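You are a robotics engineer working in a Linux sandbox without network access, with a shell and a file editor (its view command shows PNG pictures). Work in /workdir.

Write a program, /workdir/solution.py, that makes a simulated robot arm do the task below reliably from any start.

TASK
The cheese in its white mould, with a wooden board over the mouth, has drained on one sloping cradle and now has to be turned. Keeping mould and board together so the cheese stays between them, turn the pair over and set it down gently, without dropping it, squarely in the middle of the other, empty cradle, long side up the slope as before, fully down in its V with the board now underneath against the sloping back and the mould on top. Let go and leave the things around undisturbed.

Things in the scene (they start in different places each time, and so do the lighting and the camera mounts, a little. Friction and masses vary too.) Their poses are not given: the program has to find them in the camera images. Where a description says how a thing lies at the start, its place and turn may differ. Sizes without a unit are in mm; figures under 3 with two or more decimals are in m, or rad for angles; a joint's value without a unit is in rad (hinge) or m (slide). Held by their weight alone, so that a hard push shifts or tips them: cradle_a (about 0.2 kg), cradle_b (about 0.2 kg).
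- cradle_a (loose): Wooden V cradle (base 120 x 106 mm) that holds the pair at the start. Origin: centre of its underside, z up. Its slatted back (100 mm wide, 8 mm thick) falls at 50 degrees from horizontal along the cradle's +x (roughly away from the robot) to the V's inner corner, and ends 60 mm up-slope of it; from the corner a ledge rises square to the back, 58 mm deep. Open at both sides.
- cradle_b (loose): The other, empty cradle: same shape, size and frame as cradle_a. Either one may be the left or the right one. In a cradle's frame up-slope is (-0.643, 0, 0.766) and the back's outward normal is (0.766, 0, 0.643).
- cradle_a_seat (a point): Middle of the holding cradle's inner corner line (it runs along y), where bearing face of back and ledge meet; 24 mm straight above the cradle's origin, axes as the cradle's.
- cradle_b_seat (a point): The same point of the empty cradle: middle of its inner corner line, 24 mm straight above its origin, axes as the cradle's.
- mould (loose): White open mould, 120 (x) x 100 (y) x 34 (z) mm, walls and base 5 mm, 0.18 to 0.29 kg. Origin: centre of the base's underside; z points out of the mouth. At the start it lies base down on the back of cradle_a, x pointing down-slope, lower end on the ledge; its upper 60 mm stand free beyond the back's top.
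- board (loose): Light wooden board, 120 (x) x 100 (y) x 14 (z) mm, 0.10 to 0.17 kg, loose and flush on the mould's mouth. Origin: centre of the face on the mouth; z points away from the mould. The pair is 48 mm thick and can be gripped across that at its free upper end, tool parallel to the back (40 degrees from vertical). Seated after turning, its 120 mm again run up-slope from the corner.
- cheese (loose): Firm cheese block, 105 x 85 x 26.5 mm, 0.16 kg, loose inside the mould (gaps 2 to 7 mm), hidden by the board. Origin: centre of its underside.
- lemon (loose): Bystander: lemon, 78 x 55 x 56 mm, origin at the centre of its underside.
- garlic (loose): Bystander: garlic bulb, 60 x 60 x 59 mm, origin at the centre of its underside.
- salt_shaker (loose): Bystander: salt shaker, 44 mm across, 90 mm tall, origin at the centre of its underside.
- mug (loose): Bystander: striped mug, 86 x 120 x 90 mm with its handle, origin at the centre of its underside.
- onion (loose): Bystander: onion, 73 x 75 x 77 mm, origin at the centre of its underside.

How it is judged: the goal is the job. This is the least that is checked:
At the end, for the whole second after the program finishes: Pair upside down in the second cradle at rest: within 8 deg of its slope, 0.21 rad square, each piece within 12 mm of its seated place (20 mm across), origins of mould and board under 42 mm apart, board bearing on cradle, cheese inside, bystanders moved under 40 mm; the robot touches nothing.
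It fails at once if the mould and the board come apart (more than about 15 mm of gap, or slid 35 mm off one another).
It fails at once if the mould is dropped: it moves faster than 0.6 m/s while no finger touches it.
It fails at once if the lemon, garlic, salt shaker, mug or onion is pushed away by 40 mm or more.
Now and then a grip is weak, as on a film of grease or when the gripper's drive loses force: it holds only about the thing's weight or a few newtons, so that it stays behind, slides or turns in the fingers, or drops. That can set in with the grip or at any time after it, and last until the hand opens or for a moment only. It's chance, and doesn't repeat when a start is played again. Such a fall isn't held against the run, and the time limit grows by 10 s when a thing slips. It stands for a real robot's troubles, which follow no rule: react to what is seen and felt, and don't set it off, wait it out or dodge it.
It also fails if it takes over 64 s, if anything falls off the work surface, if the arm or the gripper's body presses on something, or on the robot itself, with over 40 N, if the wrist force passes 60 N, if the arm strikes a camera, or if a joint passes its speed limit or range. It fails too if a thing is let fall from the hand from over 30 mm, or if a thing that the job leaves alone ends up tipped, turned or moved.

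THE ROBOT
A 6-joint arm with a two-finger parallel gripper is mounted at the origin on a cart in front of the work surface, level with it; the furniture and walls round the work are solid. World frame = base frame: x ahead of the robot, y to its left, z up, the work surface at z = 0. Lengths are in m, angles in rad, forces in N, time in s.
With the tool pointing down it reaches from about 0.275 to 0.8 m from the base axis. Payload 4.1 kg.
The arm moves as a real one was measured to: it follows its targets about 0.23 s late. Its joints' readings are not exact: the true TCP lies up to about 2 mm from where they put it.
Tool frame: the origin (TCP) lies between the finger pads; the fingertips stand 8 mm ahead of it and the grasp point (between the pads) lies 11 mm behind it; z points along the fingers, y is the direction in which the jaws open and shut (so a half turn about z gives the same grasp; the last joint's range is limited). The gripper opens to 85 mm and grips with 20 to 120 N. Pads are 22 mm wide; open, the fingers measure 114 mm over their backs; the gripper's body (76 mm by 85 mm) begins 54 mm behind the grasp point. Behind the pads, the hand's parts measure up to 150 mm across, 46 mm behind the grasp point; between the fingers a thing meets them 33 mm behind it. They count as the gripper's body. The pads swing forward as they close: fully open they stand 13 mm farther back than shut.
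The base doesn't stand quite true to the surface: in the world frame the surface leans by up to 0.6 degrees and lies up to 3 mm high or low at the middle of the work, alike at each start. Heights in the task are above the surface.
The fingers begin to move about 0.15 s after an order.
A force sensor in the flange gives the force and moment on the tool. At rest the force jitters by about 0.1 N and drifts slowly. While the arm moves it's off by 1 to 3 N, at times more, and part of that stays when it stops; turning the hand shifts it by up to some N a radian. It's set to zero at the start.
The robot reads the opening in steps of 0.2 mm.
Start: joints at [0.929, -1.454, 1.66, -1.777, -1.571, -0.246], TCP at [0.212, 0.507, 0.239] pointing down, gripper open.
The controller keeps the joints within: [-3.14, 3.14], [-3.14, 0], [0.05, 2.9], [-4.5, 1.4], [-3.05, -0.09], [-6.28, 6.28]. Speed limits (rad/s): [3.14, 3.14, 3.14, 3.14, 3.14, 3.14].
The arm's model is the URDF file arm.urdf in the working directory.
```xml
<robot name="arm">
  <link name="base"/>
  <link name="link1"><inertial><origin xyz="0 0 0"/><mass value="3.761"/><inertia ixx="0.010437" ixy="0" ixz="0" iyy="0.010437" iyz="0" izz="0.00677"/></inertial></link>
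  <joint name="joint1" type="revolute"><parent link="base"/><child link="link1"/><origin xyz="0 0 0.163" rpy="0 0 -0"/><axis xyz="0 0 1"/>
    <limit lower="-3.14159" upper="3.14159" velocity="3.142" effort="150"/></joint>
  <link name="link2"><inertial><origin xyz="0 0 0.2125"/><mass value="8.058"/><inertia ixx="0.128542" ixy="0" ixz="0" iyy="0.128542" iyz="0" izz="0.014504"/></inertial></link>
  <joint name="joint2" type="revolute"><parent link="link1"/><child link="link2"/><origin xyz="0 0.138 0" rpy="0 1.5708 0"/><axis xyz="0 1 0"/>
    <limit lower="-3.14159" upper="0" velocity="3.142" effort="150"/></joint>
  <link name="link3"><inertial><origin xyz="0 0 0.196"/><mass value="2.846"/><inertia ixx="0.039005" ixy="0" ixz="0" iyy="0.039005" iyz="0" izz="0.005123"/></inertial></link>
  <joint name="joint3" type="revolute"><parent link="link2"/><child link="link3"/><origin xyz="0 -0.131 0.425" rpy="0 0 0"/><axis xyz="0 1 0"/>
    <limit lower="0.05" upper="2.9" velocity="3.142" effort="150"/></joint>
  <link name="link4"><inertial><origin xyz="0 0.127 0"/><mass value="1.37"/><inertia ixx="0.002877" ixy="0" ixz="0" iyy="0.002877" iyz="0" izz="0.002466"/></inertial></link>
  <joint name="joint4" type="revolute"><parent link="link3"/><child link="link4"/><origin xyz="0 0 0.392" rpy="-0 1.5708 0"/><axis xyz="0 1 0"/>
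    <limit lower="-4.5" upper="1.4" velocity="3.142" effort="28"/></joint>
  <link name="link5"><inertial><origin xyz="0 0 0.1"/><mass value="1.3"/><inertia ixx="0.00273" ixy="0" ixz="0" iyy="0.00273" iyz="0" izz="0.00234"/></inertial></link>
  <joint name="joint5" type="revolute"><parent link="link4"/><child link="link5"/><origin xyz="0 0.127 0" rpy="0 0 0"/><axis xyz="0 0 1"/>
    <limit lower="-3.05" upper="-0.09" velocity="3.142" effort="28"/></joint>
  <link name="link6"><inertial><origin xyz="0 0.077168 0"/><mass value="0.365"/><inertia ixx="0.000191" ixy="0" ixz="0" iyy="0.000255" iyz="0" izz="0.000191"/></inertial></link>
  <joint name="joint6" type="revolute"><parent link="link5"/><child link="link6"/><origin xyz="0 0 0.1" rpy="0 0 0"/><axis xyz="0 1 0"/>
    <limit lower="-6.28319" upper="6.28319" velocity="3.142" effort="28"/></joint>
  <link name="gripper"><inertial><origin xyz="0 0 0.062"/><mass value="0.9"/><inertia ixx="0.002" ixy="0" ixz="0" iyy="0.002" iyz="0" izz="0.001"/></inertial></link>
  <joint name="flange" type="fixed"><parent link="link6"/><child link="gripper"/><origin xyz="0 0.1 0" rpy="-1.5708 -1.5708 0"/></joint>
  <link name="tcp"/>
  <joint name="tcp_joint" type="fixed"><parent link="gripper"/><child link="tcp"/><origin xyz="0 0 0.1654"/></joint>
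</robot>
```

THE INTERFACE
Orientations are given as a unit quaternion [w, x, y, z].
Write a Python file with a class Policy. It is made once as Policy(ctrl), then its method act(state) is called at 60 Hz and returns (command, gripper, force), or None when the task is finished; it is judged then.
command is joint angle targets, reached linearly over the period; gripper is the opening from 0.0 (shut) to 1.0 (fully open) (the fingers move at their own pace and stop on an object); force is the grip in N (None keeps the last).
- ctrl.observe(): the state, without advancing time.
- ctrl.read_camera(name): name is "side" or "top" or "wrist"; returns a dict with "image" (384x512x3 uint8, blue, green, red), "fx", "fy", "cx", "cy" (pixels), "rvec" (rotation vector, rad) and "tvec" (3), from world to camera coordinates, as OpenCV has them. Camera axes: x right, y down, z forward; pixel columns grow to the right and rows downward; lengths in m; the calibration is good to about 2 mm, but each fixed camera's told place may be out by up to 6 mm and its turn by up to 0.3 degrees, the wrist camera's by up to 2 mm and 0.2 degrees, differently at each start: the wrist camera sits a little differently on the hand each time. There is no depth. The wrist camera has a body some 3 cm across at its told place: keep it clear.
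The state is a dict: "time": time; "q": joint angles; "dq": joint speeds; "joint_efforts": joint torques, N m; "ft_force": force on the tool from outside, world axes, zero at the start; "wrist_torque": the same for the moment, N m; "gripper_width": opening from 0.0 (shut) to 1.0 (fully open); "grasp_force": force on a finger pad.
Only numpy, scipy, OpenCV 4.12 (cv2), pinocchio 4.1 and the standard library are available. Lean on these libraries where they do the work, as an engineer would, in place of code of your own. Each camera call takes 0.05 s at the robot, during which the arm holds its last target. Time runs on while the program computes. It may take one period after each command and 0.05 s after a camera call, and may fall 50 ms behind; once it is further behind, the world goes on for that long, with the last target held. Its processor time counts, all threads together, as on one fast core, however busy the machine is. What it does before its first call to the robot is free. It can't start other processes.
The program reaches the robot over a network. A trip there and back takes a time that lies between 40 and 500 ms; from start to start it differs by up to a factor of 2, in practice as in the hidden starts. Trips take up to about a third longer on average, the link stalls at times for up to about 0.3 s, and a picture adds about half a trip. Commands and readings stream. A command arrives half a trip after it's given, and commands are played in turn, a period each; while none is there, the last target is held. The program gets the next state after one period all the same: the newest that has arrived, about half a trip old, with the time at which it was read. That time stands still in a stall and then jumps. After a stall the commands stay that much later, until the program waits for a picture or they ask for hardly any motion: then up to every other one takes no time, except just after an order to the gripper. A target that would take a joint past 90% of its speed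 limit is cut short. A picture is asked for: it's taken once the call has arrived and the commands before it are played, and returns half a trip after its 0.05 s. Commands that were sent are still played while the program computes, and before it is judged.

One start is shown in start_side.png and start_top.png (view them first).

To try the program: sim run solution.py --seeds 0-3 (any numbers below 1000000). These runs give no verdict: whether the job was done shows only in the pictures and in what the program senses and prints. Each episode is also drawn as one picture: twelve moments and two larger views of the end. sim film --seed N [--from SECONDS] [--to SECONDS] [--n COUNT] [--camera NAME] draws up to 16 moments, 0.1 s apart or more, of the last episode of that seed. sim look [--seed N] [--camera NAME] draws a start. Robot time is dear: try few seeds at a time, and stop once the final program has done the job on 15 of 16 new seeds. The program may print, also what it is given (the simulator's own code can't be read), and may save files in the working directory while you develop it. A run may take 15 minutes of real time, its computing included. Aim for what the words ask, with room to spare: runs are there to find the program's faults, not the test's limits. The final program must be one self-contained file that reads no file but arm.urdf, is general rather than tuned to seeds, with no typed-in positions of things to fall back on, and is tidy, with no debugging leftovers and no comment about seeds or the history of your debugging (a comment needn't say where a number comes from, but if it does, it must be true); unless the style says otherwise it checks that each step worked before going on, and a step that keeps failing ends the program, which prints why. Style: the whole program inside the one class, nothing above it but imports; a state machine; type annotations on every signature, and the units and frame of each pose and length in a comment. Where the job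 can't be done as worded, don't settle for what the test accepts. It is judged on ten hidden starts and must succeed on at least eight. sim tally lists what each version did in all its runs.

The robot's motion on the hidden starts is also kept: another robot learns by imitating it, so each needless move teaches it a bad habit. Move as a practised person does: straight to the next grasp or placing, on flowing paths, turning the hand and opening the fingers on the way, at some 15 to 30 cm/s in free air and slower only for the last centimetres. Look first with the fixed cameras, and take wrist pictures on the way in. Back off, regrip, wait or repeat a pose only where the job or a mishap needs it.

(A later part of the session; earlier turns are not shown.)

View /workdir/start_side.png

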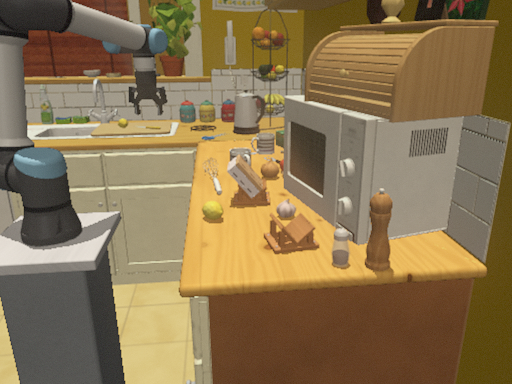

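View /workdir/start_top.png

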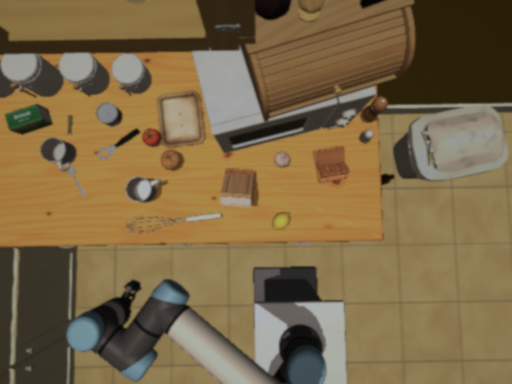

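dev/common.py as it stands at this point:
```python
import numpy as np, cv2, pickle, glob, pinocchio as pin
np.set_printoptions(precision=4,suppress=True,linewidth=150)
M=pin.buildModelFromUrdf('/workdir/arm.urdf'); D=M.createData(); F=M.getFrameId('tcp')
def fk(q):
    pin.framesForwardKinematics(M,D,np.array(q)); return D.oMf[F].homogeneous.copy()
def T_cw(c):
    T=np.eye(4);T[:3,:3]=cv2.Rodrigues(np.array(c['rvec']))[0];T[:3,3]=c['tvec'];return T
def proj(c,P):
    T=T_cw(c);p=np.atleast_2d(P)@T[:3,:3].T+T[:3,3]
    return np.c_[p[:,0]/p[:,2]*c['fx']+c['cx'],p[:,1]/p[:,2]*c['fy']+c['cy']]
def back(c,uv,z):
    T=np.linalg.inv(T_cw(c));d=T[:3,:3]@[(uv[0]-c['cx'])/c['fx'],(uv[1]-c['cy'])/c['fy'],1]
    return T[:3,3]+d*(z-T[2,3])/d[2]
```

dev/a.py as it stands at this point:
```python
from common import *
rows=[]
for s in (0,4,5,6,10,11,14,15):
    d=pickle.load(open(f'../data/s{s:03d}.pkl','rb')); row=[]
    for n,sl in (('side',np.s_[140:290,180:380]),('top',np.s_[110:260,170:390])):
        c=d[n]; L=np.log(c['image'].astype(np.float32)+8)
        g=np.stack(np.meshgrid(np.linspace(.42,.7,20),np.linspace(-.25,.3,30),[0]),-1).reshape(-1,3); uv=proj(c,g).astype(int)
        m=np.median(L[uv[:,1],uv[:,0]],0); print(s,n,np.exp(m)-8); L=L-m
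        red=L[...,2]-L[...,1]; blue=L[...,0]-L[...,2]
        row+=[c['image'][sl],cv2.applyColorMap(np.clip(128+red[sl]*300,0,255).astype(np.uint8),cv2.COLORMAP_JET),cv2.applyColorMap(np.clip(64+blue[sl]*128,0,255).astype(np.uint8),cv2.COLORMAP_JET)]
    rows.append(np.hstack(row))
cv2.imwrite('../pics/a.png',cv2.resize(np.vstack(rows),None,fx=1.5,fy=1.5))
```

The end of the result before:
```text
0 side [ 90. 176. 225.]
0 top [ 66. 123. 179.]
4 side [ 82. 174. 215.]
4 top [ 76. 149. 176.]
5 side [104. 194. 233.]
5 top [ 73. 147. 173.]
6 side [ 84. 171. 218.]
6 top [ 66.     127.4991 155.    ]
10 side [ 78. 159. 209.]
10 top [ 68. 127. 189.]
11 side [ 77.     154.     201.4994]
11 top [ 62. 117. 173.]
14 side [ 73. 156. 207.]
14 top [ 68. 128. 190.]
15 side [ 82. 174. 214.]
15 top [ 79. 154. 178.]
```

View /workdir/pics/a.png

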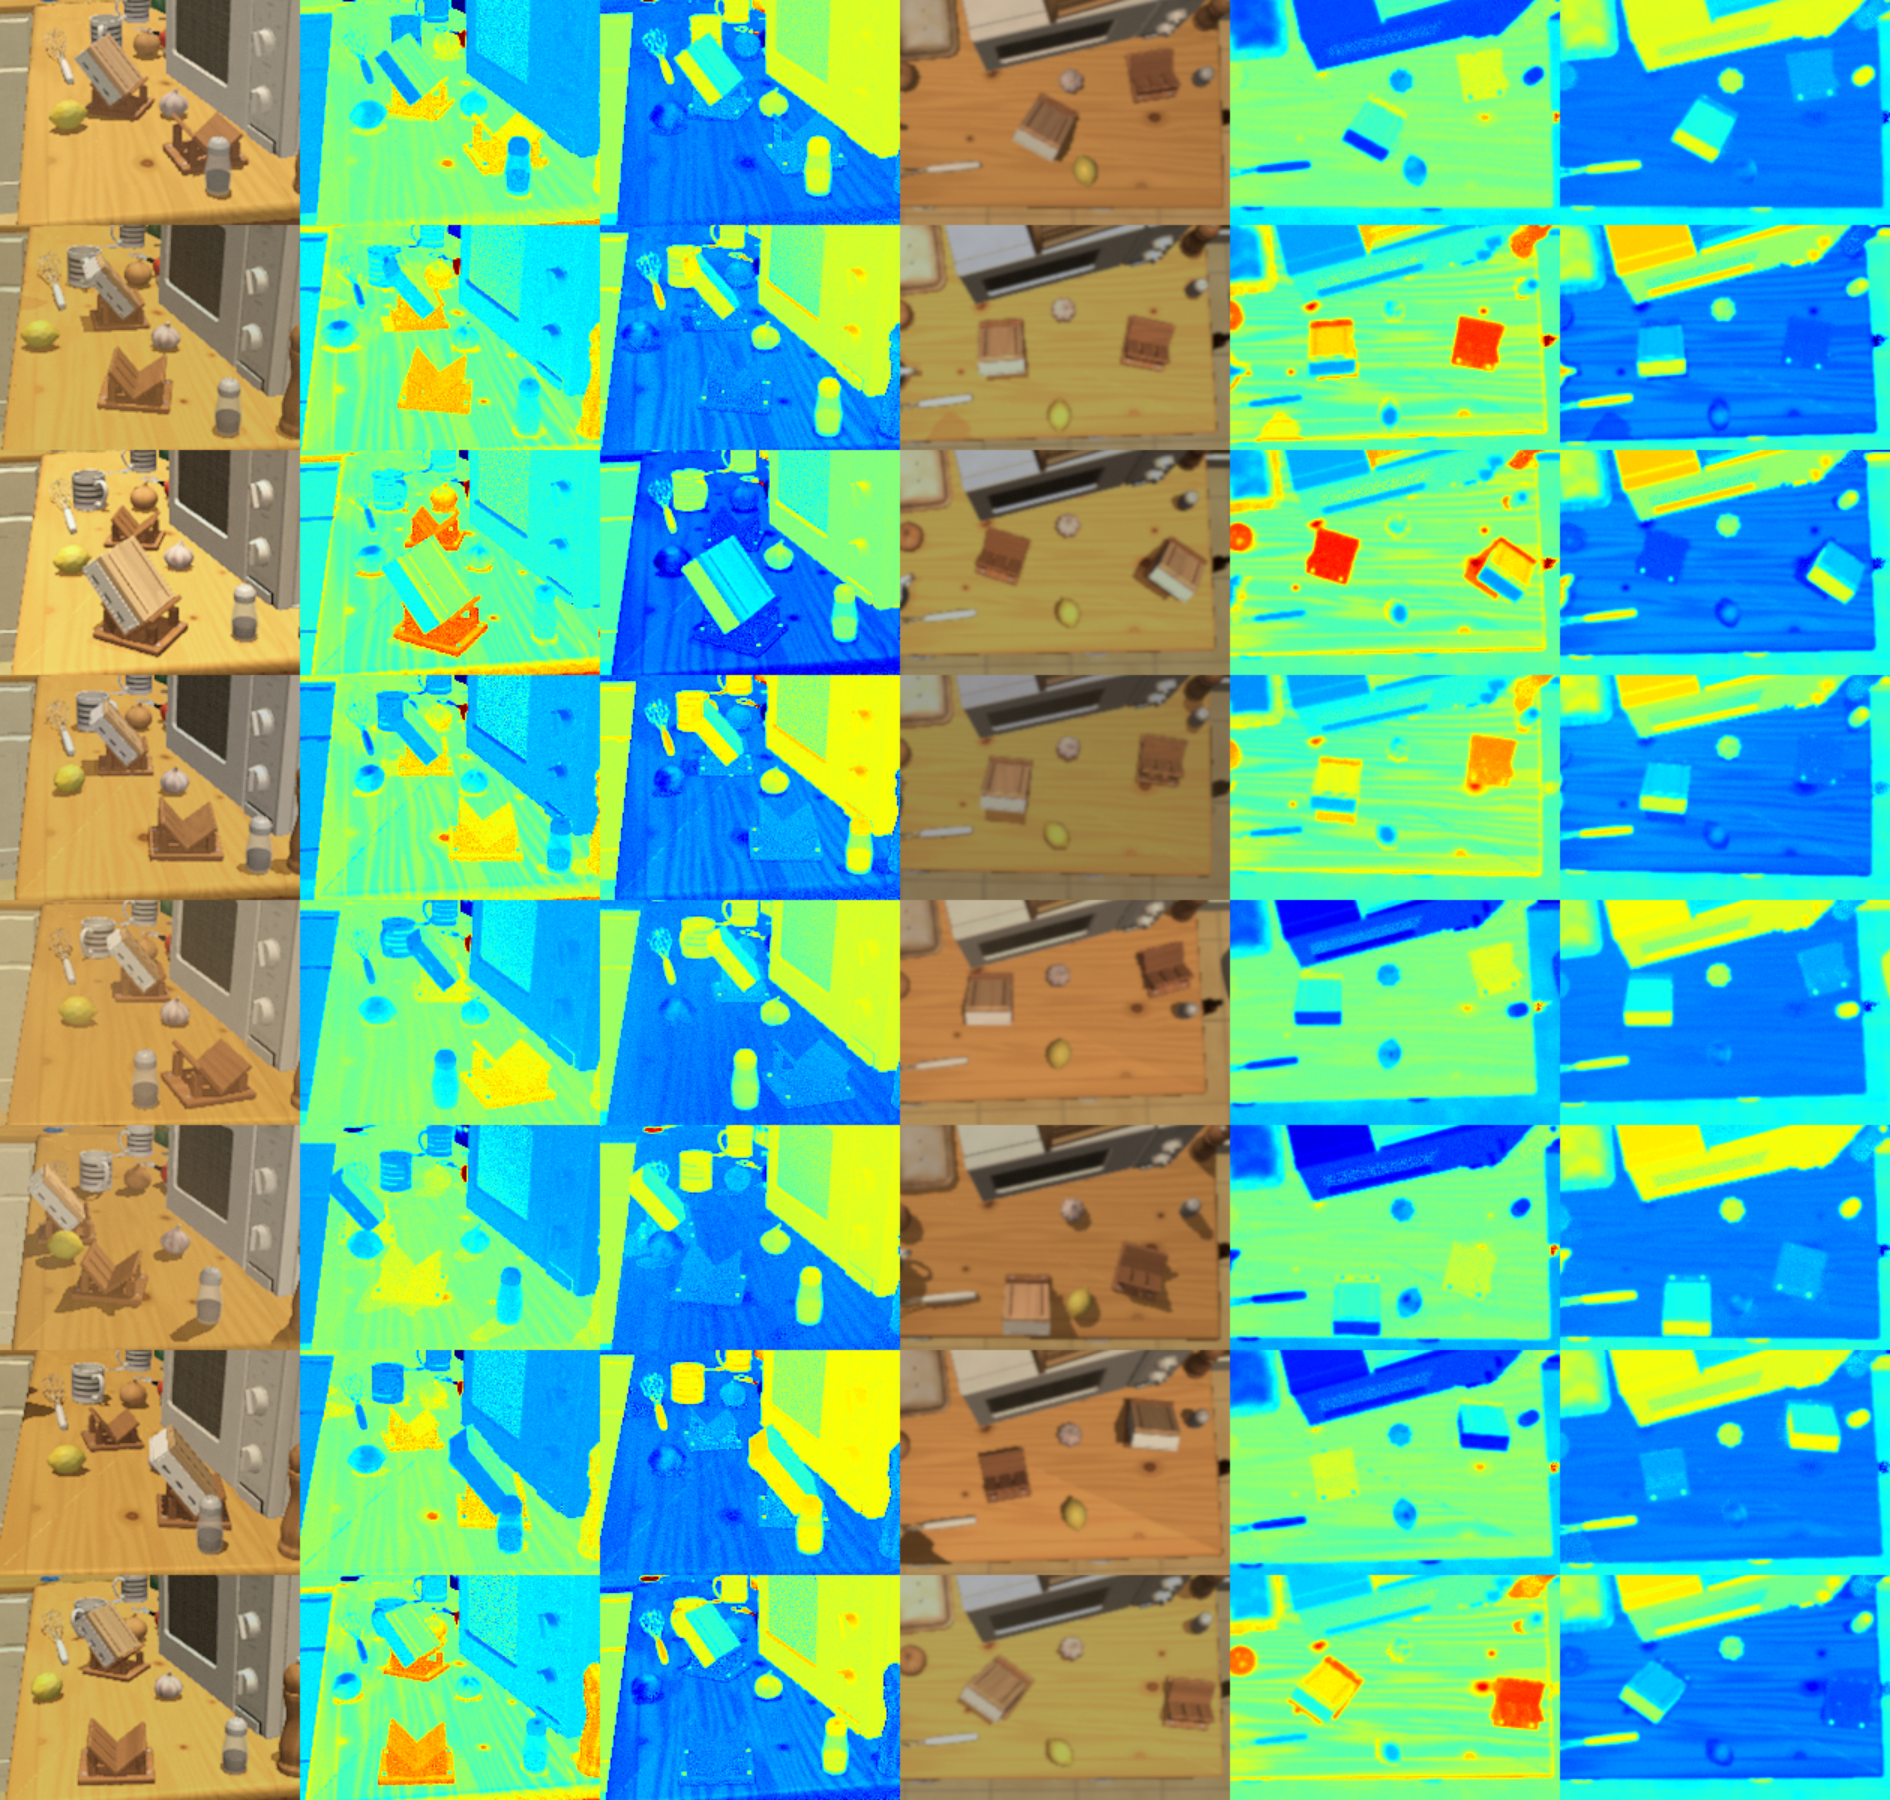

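```bash
cd /workdir/dev; cat > per.py <<'E'
import numpy as np, cv2, pinocchio as pin
from scipy.spatial.transform import Rotation
from typing import NamedTuple
class P:
    CRADLE, BOARD, MOULD, HAND = range(4)
    class Box(NamedTuple):
        pose: np.ndarray
        half: np.ndarray
        stuff: int
    class View(NamedTuple):
        colour: np.ndarray
        K: np.ndarray
        pose: np.ndarray
    class Outline(NamedTuple):
        points: np.ndarray
        outward: np.ndarray
        channel: np.ndarray
    def __init__(self,bt=.010,lt=.008):
        s,c=np.sin(np.radians(50)),np.cos(np.radians(50))
        self.vee=np.array([[0,s,c,0],[1,0,0,0],[0,c,-s,.024],[0,0,0,1]])
        self.seated=self.vee@self._shift(0,.024,-.06)
        self.cradle=[self._box(np.eye(4),(-.06,-.053,0),(.06,.053,bt),0),
          self._box(self.vee,(-.05,-.008,-.06),(.05,0,lt),0),
          self._box(self.vee,(-.05,0,0),(.05,.058,lt),0)]
        self.pair=[self._box(np.eye(4),(-.05,-.024,-.06),(.05,.010,.06),2),self._box(np.eye(4),(-.05,.010,-.06),(.05,.024,.06),1)]
    @staticmethod
    def _shift(x,y,z):
        T=np.eye(4);T[:3,3]=x,y,z;return T
    @staticmethod
    def _turn(axis,a):
        T=np.eye(4);T[:3,:3]=Rotation.from_euler(axis,a).as_matrix();return T
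    def _box(self,frame,lo,hi,stuff):
        lo,hi=np.array(lo),np.array(hi)
        return self.Box(frame@self._shift(*(lo+hi)/2),(hi-lo)/2,stuff)
    def _moved(self,boxes,T): return [b._replace(pose=T@b.pose) for b in boxes]
    def _hand(self,T,w):
        I=np.eye(4)
        return self._moved([self._box(I,(-.04,-.075,-.165),(.04,.075,-.062),3),self._box(I,(-.02,-.075,-.07),(.02,.075,-.040),3),
            self._box(I,(-.013,w/2-.002,-.05),(.013,w/2+.02,.009),3),self._box(I,(-.013,-w/2-.02,-.05),(.013,-w/2+.002,.009),3)],T)
    def view(self,shot):
        b,g,r=cv2.split(cv2.GaussianBlur(shot['image'].astype(np.float32),(0,0),.7))
        t=b+g+r+10
        col=np.stack([(r+b-2*g)/t/.10,(b-r)/t/.10])
        T=np.eye(4);T[:3,:3]=cv2.Rodrigues(np.asarray(shot['rvec'],float))[0];T[:3,3]=shot['tvec']
        return self.View(col,np.array([[shot['fx'],0,shot['cx']],[0,shot['fy'],shot['cy']],[0,0,1]]),np.linalg.inv(T))
    @staticmethod
    def _apply(T,p): return p@np.swapaxes(T[...,:3,:3],-1,-2)+T[...,None,:3,3]
    def _pixels(self,v,T,p):
        h=self._apply(v.K@(np.linalg.inv(v.pose)@T)[...,:3,:],p)
        return h[...,:2]/np.maximum(h[...,2:],1e-3)
    def _first_hit(self,eye,pts,boxes):
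        depth=np.full((len(boxes)+1,len(pts)),np.inf);depth[-1]=1e3
        for i,b in enumerate(boxes):
            o=(eye-b.pose[:3,3])@b.pose[:3,:3]; d=(pts-eye)@b.pose[:3,:3]+1e-12
            t0,t1=(-b.half-o)/d,(b.half-o)/d
            a,z=np.minimum(t0,t1).max(1),np.maximum(t0,t1).min(1)
            depth[i]=np.where((a<z)&(a>0),a,np.inf)
        return depth.argmin(0)
    def _outline(self,v,T,body,others,step):
        pts,tan,own=[],[],[]
        for i,b in enumerate(body):
            for ax in range(3):
                n=max(1,int(2*b.half[ax]/step)); s=(np.arange(n)+.5)/n*2-1
                for sg in ((1,1),(1,-1),(-1,1),(-1,-1)):
                    p=np.insert(np.tile(np.array(sg,float),(n,1)),ax,s,axis=1)*b.half
                    pts.append(self._apply(b.pose,p));tan.append(np.tile(b.pose[:3,ax],(n,1)));own+=[i]*n
        pts,tan,own=np.vstack(pts),np.vstack(tan),np.array(own)
        inv=np.linalg.inv(T); eye=(inv@v.pose)[:3,3]
        ray=pts-eye; dist=np.linalg.norm(ray,axis=1,keepdims=True)
        side=np.cross(ray,tan)/dist; sine=np.linalg.norm(side,axis=1,keepdims=True)
        side*=dist/v.K[0,0]/(sine+1e-9)
        boxes=body+self._moved(others,inv); stuff=np.array([b.stuff for b in boxes]+[-1])
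        a,b=(self._first_hit(eye,pts+k*side,boxes) for k in(1.2,-1.2))
        flip=a==own; ins,out=np.where(flip,a,b),np.where(flip,b,a); side[flip]*=-1
        uv=self._pixels(v,T,pts); h,w=v.colour.shape[1:]
        keep=(ins==own)&(stuff[out]<stuff[own])&(sine[:,0]>.15)&(uv>4).all(1)&(uv<(w-5,h-5)).all(1)
        return self.Outline(pts[keep],side[keep],(stuff[own][keep]!=0).astype(int))
    def _sample(self,col,ch,uv):
        m=uv.astype(np.float32)
        a,b=(cv2.remap(c,m,None,cv2.INTER_LINEAR,borderMode=cv2.BORDER_REPLICATE) for c in col)
        return np.where(ch,b,a)
    def _match(self,v,o,poses,reach):
        col=[cv2.GaussianBlur(c,(0,0),reach/2) for c in v.colour]
        i,u=(self._sample(col,o.channel,self._pixels(v,poses,o.points+k*o.outward)) for k in(-reach,reach))
        return np.clip(i-u,-.5,1).mean(1)
    def _refine(self,v,T0,body,others,sigma,start=None,step=.004):
        T=T0 if start is None else start
        for it,reach in enumerate((6,5,4,3,2.5,2,2)):
            if it in(0,3): o=self._outline(v,T,body,others,step)
            if len(o.points)<12: return T,0.,0
            uv=self._pixels(v,T,o.points); nrm=self._pixels(v,T,o.points+o.outward)-uv
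            tangent_free=np.linalg.norm(nrm,axis=1,keepdims=True); nrm/=tangent_free
            s=np.arange(-8,8.01,.5)
            prof=self._sample(v.colour,o.channel[:,None],uv[:,None]+s[:,None]*nrm[:,None])
            drop=prof[:,:-4]-prof[:,4:]; s=s[2:-2]
            k=np.clip((drop*np.exp(-.5*(s/reach)**2)).argmax(1),2,len(s)-3)
            near=k[:,None]+np.arange(-2,3); d=np.maximum(np.take_along_axis(drop,near,1),1e-3)
            off=(d**3*s[near]).sum(1)/(d**3).sum(1); st=np.clip(d[:,2]/.35,0,1)
            w=st**2/(1+(off/(reach/3))**2)**2/2**2
            J=np.stack([((self._pixels(v,T@pin.exp6(1e-5*e).homogeneous,o.points)-uv)*nrm).sum(1)/1e-5 for e in np.eye(6)],1)
            dev=pin.log6(np.linalg.inv(T0)@T).vector
            T=T@pin.exp6(np.linalg.solve(J.T@(w[:,None]*J)+np.diag(sigma**-2.),J.T@(w*off)-dev/sigma**2)).homogeneous
        self.dbg=(o,uv,nrm,off,st)
        return T,float(np.mean((st>.5)&(abs(off)<1.5))),len(off)
    def draw(self,img,z,org=(0,0)):
        o,uv,n,off,st=self.dbg
        for p,q,a,b in zip(uv,uv+n*off[:,None],st,off):
            cv2.circle(img,tuple(((p-org+.5)*z).astype(int)),1,(0,255,0) if a>.5 and abs(b)<1.5 else (255,0,0),-1)
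    def find(self,v,body,avoid=None):
        g=np.stack(np.meshgrid(np.arange(.38,.82,.012),np.arange(-.38,.40,.012),indexing='ij'),-1).reshape(-1,2)
        if avoid is not None: g=g[np.linalg.norm(g-avoid,axis=1)>.1]
        poses,sc=[],[]
        for yaw in np.radians(np.arange(-60,61,15)):
            R=self._turn('z',yaw); o=self._outline(v,self._shift(.58,0,0)@R,body,[],.012)
            Ts=np.tile(R,(len(g),1,1));Ts[:,:2,3]=g
            poses.append(Ts);sc.append(self._match(v,o,Ts,3))
        poses,sc=np.vstack(poses),np.hstack(sc); res=[]
        for _ in range(3):
            k=sc.argmax(); T,q,n=self._refine(v,poses[k],body,[],np.array([.02,.02,1e-4,1e-4,1e-4,.3]))
            res.append((T,sc[k],q,self.dbg)); sc[np.linalg.norm(poses[:,:2,3]-poses[k,:2,3],axis=1)<.06]=-1
        return res
E
cat > t1.py <<'E'
from common import *
from per import P
import time
p=P(); ims=[]
def f(T): return np.array([*T[:3,3],np.degrees(np.arctan2(T[1,0],T[0,0]))])
G={}
for fn in sorted(glob.glob('../data/s0*')):
    d=pickle.load(open(fn,'rb')); t=time.process_time(); v=p.view(d['top'])
    A=p.find(v,p.cradle+p._moved(p.pair,p.seated)); B=p.find(v,p.cradle,A[0][0][:2,3])
    print(fn[-7:-4],f(A[0][0]),[(round(float(a[1]),2),round(a[2],2)) for a in A],f(B[0][0]),[(round(float(a[1]),2),round(a[2],2)) for a in B],round(time.process_time()-t,2))
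    im=cv2.resize(d['top']['image'][130:250,170:390],None,fx=3,fy=3,interpolation=cv2.INTER_CUBIC)
    for r in(A,B): p.dbg=r[0][3]; p.draw(im,3,(170,130))
    ims.append(im); G[fn[-7:-4]]=(A[0][0],B[0][0])
pickle.dump(G,open('G.pkl','wb'))
cv2.imwrite('../pics/a.png',np.vstack([np.hstack(ims[i:i+3]) for i in range(0,18,3)]))
E
python t1.py
```

View /workdir/pics/a.png

```text
000 [  0.561    0.112    0.     -28.6781] [(0.76, 0.99), (0.56, 0.15), (0.53, 0.22)] [ 0.6834 -0.1378 -0.      9.3652] [(0.52, 0.98), (0.29, 0.43), (0.23, 0.26)] 0.44
001 [ 0.5179 -0.1856 -0.     -6.6292] [(0.63, 0.96), (0.57, 0.21), (0.56, 0.11)] [ 0.5483  0.2111 -0.     -3.5381] [(0.63, 1.0), (0.31, 0.47), (0.29, 0.46)] 0.3
002 [  0.5831   0.1312   0.     -41.6633] [(0.71, 0.93), (0.58, 0.12), (0.52, 0.15)] [  0.4902  -0.0496  -0.     -18.131 ] [(0.42, 0.98), (0.35, 0.36), (0.33, 0.35)] 0.29
003 [ 0.4702 -0.0599  0.      5.5207] [(0.65, 0.92), (0.56, 0.2), (0.55, 0.17)] [  0.5614   0.1031  -0.     -13.7274] [(0.46, 0.97), (0.31, 0.39), (0.24, 0.43)] 0.32
004 [  0.8131  -0.1423  -0.     -64.3148] [(0.63, 0.32), (0.59, 0.24), (0.59, 0.79)] [  0.5726  -0.145   -0.     -13.0592] [(0.98, 1.0), (0.67, 0.57), (0.43, 0.47)] 0.3
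005 [  0.5622  -0.2103   0.     -35.7433] [(0.66, 0.85), (0.61, 0.22), (0.55, 0.34)] [  0.5997   0.2055  -0.     -18.545 ] [(0.97, 0.97), (0.47, 0.41), (0.4, 0.37)] 0.33
006 [  0.7876  -0.0084  -0.     -59.0336] [(0.58, 0.16), (0.55, 0.91), (0.5, 0.31)] [ 0.6434 -0.1839 -0.     -6.6822] [(0.77, 0.93), (0.6, 0.56), (0.41, 0.39)] 0.33
007 [  0.4824  -0.0669   0.     -11.8107] [(0.6, 0.99), (0.57, 0.26), (0.54, 0.2)] [ 0.6327  0.3269 -0.     13.0044] [(0.97, 1.0), (0.32, 0.34), (0.3, 0.34)] 0.31
008 [  0.7874  -0.0044  -0.     -61.6247] [(0.61, 0.19), (0.57, 0.93), (0.52, 0.31)] [ 0.614  -0.1316 -0.     -4.8674] [(0.95, 1.0), (0.66, 0.55), (0.47, 0.4)] 0.33
009 [ 0.6325 -0.1285 -0.     -9.4581] [(0.61, 0.97), (0.59, 0.23), (0.52, 0.34)] [ 0.5014  0.1267 -0.     16.5367] [(0.96, 1.0), (0.37, 0.46), (0.36, 0.35)] 0.33
010 [  0.8118  -0.1333  -0.     -62.7086] [(0.56, 0.24), (0.56, 0.17), (0.54, 0.91)] [ 0.6724 -0.2113 -0.     13.5598] [(0.54, 0.98), (0.28, 0.39), (0.24, 0.18)] 0.34
011 [ 0.4442  0.1488  0.     -0.0866] [(0.6, 1.0), (0.59, 0.13), (0.57, 0.26)] [  0.5157  -0.1157  -0.     -14.6972] [(0.43, 0.94), (0.31, 0.49), (0.28, 0.44)] 0.34
012 [ 0.6313 -0.1531 -0.     -9.2367] [(0.66, 0.97), (0.6, 0.21), (0.55, 0.2)] [  0.5607   0.2454  -0.     -16.4101] [(0.94, 1.0), (0.38, 0.43), (0.36, 0.42)] 0.33
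013 [ 0.5128 -0.0563  0.     -2.3436] [(0.57, 0.89), (0.55, 0.17), (0.51, 0.17)] [  0.5688   0.1692  -0.     -20.6197] [(0.42, 0.97), (0.25, 0.23), (0.2, 0.32)] 0.33
014 [ 0.6796 -0.1344  0.     -5.8138] [(0.64, 0.93), (0.57, 0.17), (0.51, 0.14)] [ 0.5666  0.208  -0.      9.2792] [(0.43, 0.97), (0.28, 0.44), (0.24, 0.13)] 0.32
015 [  0.7892   0.0067  -0.     -62.2651] [(0.57, 0.19), (0.52, 0.81), (0.47, 0.21)] [ 0.5376 -0.2223  0.     -5.9191] [(0.89, 1.0), (0.71, 0.59), (0.41, 0.41)] 0.34
016 [ 0.6673 -0.1617  0.     -8.5057] [(0.63, 0.97), (0.6, 0.26), (0.52, 0.33)] [ 0.519   0.1431  0.     14.326 ] [(0.94, 1.0), (0.43, 0.44), (0.39, 0.43)] 0.32
017 [  0.8069  -0.134   -0.     -62.703 ] [(0.56, 0.23), (0.56, 0.15), (0.53, 1.0)] [ 0.4171 -0.239   0.     -0.151 ] [(0.41, 0.41), (0.4, 0.83), (0.37, 0.35)] 0.33
```

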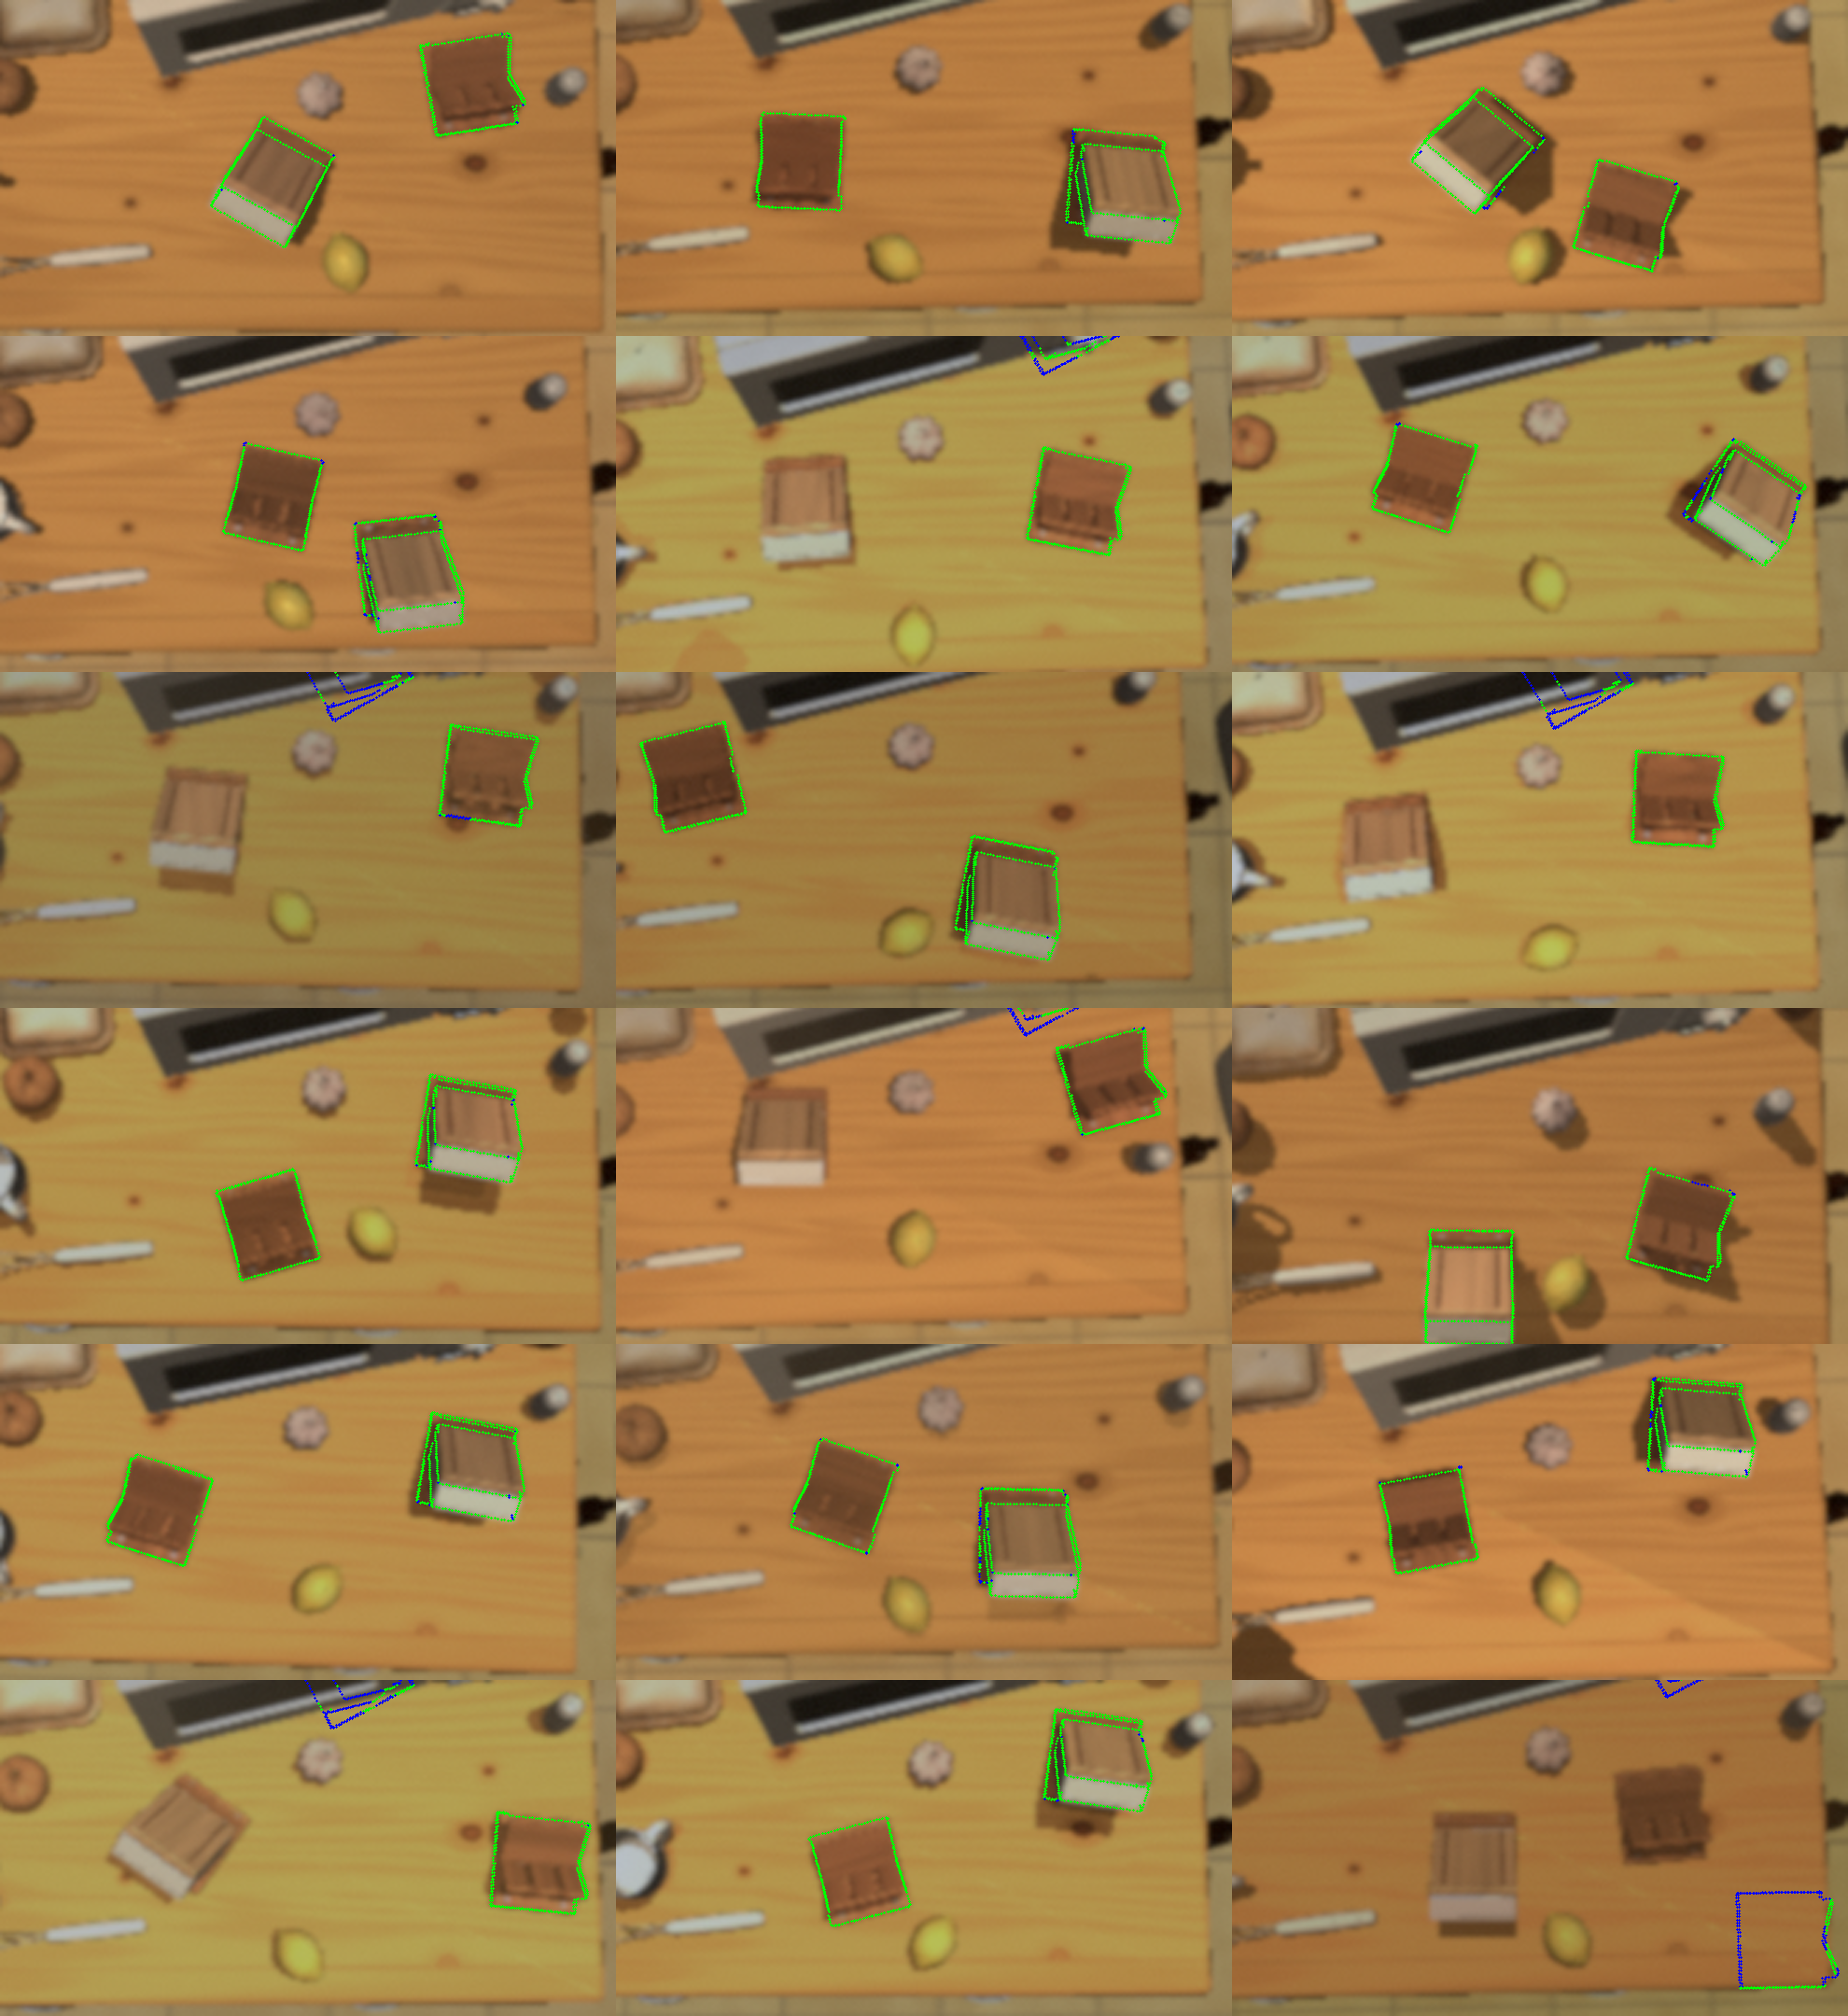

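```bash
cd /workdir/dev; sed -i 's/return np.clip(i-u,-.5,1).mean(1)/return np.clip((i-u)\/.3,-1,1).mean(1)-np.clip(-(i-u)\/.3,0,1).mean(1)/; s/np.arange(-.38,.40,.012)/np.arange(-.40,.45,.012)/; s/for _ in range(3):/for _ in range(4):/' per.py; python t1.py
cat > t2.py <<'E'
from common import *
from per import P
import sys
def f(T): return np.r_[T[:3,3]*1000,np.degrees(pin.rpy.matrixToRpy(T[:3,:3]))].round(1)
out,log=pickle.load(open('../data/close.pkl','rb')); A,B=pickle.load(open('G.pkl','rb'))['001']
for bt,lt in((.008,.008),(.012,.008),(.010,.006),(.010,.008)):
  p=P(bt,lt); ims=[]; print(bt,lt,f(A),f(B))
  for i,c in enumerate(out):
    v=p.view(c); hand=p._hand(fk(c['q']),.085)
    T0,body,oth=(B,p.cradle,hand) if i<5 else (A,p._moved(p.pair,p.seated),hand+p._moved(p.cradle,A))
    o=p._outline(v,T0,body,oth,.006)
    g=np.arange(-.018,.0181,.003); Ts=np.array([T0@p._shift(x,y,0) for x in g for y in g]); T=Ts[p._match(v,o,Ts,3).argmax()]
    T,q,n=p._refine(v,T0,body,oth,np.array([.01,.01,.003,.005,.005,.05]),T,.003); print(i,f(T),round(q,2),n)
    m=(p.dbg[1].mean(0)).astype(int); x0,y0=np.clip(m[0]-90,0,332),np.clip(m[1]-85,0,214)
    im=cv2.resize(c['image'][y0:y0+170,x0:x0+180],None,fx=3.5,fy=3.5,interpolation=cv2.INTER_CUBIC); p.draw(im,3.5,(x0,y0)); ims.append(im)
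ims.pop(4)
cv2.imwrite('../pics/a.png',np.vstack([np.hstack(ims[i:i+3]) for i in (0,3)]))
E
python t2.py
```

View /workdir/pics/a.png

```text
000 [  0.561    0.1121   0.     -28.7709] [(0.99, 0.99), (0.59, 0.15), (0.57, 0.26), (0.54, 0.09)] [ 0.6834 -0.1378 -0.      9.3693] [(0.99, 0.98), (0.46, 0.21), (0.45, 0.38), (0.42, 0.27)] 0.53
001 [ 0.5179 -0.1855 -0.     -6.6119] [(0.89, 0.96), (0.55, 0.18), (0.53, 0.32), (0.52, 0.25)] [ 0.5483  0.2111 -0.     -3.5241] [(1.0, 1.0), (0.59, 0.18), (0.52, 0.44), (0.5, 0.24)] 0.38
002 [  0.5832   0.1313   0.     -41.7147] [(0.99, 0.94), (0.56, 0.16), (0.52, 0.32), (0.49, 0.11)] [  0.4902  -0.0496  -0.     -18.1317] [(0.98, 0.98), (0.62, 0.37), (0.61, 0.44), (0.57, 0.33)] 0.36
003 [ 0.4702 -0.06    0.      5.4996] [(0.91, 0.93), (0.64, 0.09), (0.6, 0.19), (0.54, 0.1)] [  0.5614   0.1031  -0.     -13.7362] [(1.0, 0.98), (0.5, 0.39), (0.48, 0.42), (0.45, 0.44)] 0.37
004 [0.582  0.199  0.     1.5156] [(0.87, 0.8), (0.65, 0.32), (0.57, 0.24), (0.52, 0.29)] [  0.5725  -0.1451  -0.     -13.0625] [(1.0, 1.0), (0.66, 0.43), (0.62, 0.46), (0.6, 0.51)] 0.36
005 [  0.5624  -0.2107   0.     -35.9688] [(0.95, 0.86), (0.57, 0.36), (0.52, 0.33), (0.52, 0.26)] [  0.5997   0.2054  -0.     -18.576 ] [(0.98, 0.97), (0.61, 0.39), (0.59, 0.55), (0.53, 0.41)] 0.36
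006 [ 0.5823  0.1852  0.     -5.0287] [(0.9, 0.91), (0.58, 0.29), (0.56, 0.26), (0.5, 0.35)] [ 0.6429 -0.1837 -0.     -6.5029] [(1.0, 0.93), (0.52, 0.35), (0.52, 0.4), (0.5, 0.45)] 0.38
007 [  0.4824  -0.0668   0.     -11.7219] [(0.97, 0.99), (0.59, 0.2), (0.56, 0.32), (0.48, 0.4)] [ 0.6327  0.327  -0.     12.9699] [(1.0, 1.0), (0.52, 0.4), (0.49, 0.32), (0.48, 0.27)] 0.37
008 [0.568  0.2405 0.     5.1207] [(0.76, 0.93), (0.57, 0.34), (0.49, 0.34), (0.49, 0.29)] [ 0.614  -0.1316 -0.     -4.905 ] [(1.0, 1.0), (0.56, 0.34), (0.52, 0.4), (0.51, 0.49)] 0.36
009 [ 0.6324 -0.1285 -0.     -9.4497] [(0.95, 0.97), (0.57, 0.24), (0.51, 0.35), (0.49, 0.37)] [ 0.5014  0.1267 -0.     16.5307] [(1.0, 1.0), (0.57, 0.31), (0.56, 0.42), (0.49, 0.25)] 0.35
010 [ 0.6149  0.2134  0.     -0.8934] [(0.87, 0.87), (0.52, 0.18), (0.51, 0.27), (0.5, 0.13)] [ 0.6724 -0.2112 -0.     13.5825] [(1.0, 0.97), (0.6, 0.45), (0.49, 0.43), (0.45, 0.14)] 0.36
011 [ 0.4442  0.1493  0.     -0.4951] [(0.94, 1.0), (0.6, 0.13), (0.56, 0.27), (0.55, 0.12)] [  0.5157  -0.1157  -0.     -14.6993] [(0.97, 0.94), (0.61, 0.43), (0.55, 0.27), (0.48, 0.48)] 0.37
012 [ 0.6302 -0.1528 -0.     -8.3958] [(0.98, 0.97), (0.6, 0.23), (0.58, 0.23), (0.49, 0.32)] [  0.5608   0.2455  -0.     -16.3095] [(1.0, 1.0), (0.51, 0.43), (0.49, 0.25), (0.47, 0.4)] 0.36
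013 [ 0.513  -0.0561  0.     -2.2129] [(0.9, 0.91), (0.56, 0.17), (0.51, 0.24), (0.5, 0.1)] [  0.5688   0.1692  -0.     -20.7898] [(0.96, 0.97), (0.48, 0.29), (0.45, 0.34), (0.45, 0.27)] 0.39
014 [ 0.6797 -0.1343  0.     -5.8345] [(0.86, 0.93), (0.53, 0.13), (0.52, 0.14), (0.5, 0.21)] [ 0.5667  0.208  -0.      9.2705] [(0.96, 0.97), (0.6, 0.42), (0.52, 0.4), (0.48, 0.26)] 0.37
015 [  0.5777   0.2186   0.     -36.3266] [(0.81, 0.81), (0.58, 0.31), (0.46, 0.13), (0.44, 0.37)] [ 0.5377 -0.2221  0.     -6.1523] [(1.0, 1.0), (0.58, 0.42), (0.53, 0.43), (0.5, 0.41)] 0.38
016 [ 0.6673 -0.1618  0.     -8.4906] [(0.88, 0.97), (0.57, 0.34), (0.54, 0.28), (0.51, 0.38)] [ 0.519   0.1431  0.     14.3288] [(1.0, 1.0), (0.78, 0.5), (0.58, 0.54), (0.53, 0.39)] 0.37
017 [ 0.5263  0.1489  0.     -1.7818] [(0.81, 1.0), (0.55, 0.22), (0.53, 0.36), (0.5, 0.15)] [ 0.579  -0.0922 -0.      4.3534] [(0.93, 0.81), (0.67, 0.33), (0.58, 0.41), (0.55, 0.35)] 0.38
0.008 0.008 [ 517.9 -185.5   -0.    -0.     0.    -6.6] [548.3 211.1  -0.    0.    0.   -3.5]
0 [550.1 204.7  -1.8   0.   -0.   -3. ] 0.92 239
1 [549.8 203.8  -0.8  -0.   -0.   -3.6] 1.0 142
2 [551.5 204.   -2.    0.   -0.   -3.1] 0.96 142
3 [549.2 204.5  -2.2   0.    0.1  -3. ] 0.93 205
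4 [548.7 204.7  -0.2  -0.    0.   -3.4] 1.0 102
5 [ 520.5 -195.2    0.6    0.     0.    -7.7] 0.99 77
6 [ 520.5 -195.1    2.4   -0.1   -0.3   -6.6] 1.0 147
0.012 0.008 [ 517.9 -185.5   -0.    -0.     0.    -6.6] [548.3 211.1  -0.    0.    0.   -3.5]
0 [550.  205.2  -1.7  -0.    0.   -3.1] 0.85 240
1 [550.1 201.6  -2.6  -0.    0.1  -3.4] 1.0 143
2 [551.8 203.9  -2.7   0.   -0.   -3.2] 0.95 143
3 [549.7 204.6  -2.7   0.    0.   -3.2] 0.94 203
4 [548.6 204.7  -0.3  -0.    0.   -3.4] 0.99 104
5 [ 520.5 -195.2    0.6    0.     0.    -7.7] 0.99 77
6 [ 520.5 -195.1    2.4   -0.1   -0.3   -6.6] 1.0 147
0.01 0.006 [ 517.9 -185.5   -0.    -0.     0.    -6.6] [548.3 211.1  -0.    0.    0.   -3.5]
0 [550.  204.9  -1.7   0.    0.   -2.9] 0.9 240
1 [550.1 203.8  -1.5  -0.    0.1  -3.5] 0.99 154
2 [551.6 203.9  -2.3   0.   -0.   -3.2] 0.96 145
3 [549.4 204.5  -2.    0.    0.   -3.1] 0.94 236
4 [548.7 204.6  -0.2   0.    0.   -3.5] 0.99 107
5 [ 520.5 -195.2    0.6    0.     0.    -7.7] 0.99 77
6 [ 520.5 -195.1    2.4   -0.1   -0.3   -6.6] 1.0 147
0.01 0.008 [ 517.9 -185.5   -0.    -0.     0.    -6.6] [548.3 211.1  -0.    0.    0.   -3.5]
0 [550.  204.6  -1.8   0.    0.   -2.9] 0.93 240
1 [549.9 202.3  -1.9  -0.    0.1  -3.4] 1.0 143
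2 [551.6 203.9  -2.3   0.   -0.   -3.2] 0.96 143
3 [549.3 204.5  -2.4   0.    0.   -3. ] 0.94 201
4 [548.6 204.7  -0.3  -0.    0.   -3.4] 0.99 103
5 [ 520.5 -195.2    0.6    0.     0.    -7.7] 0.99 77
6 [ 520.5 -195.1    2.4   -0.1   -0.3   -6.6] 1.0 147
```

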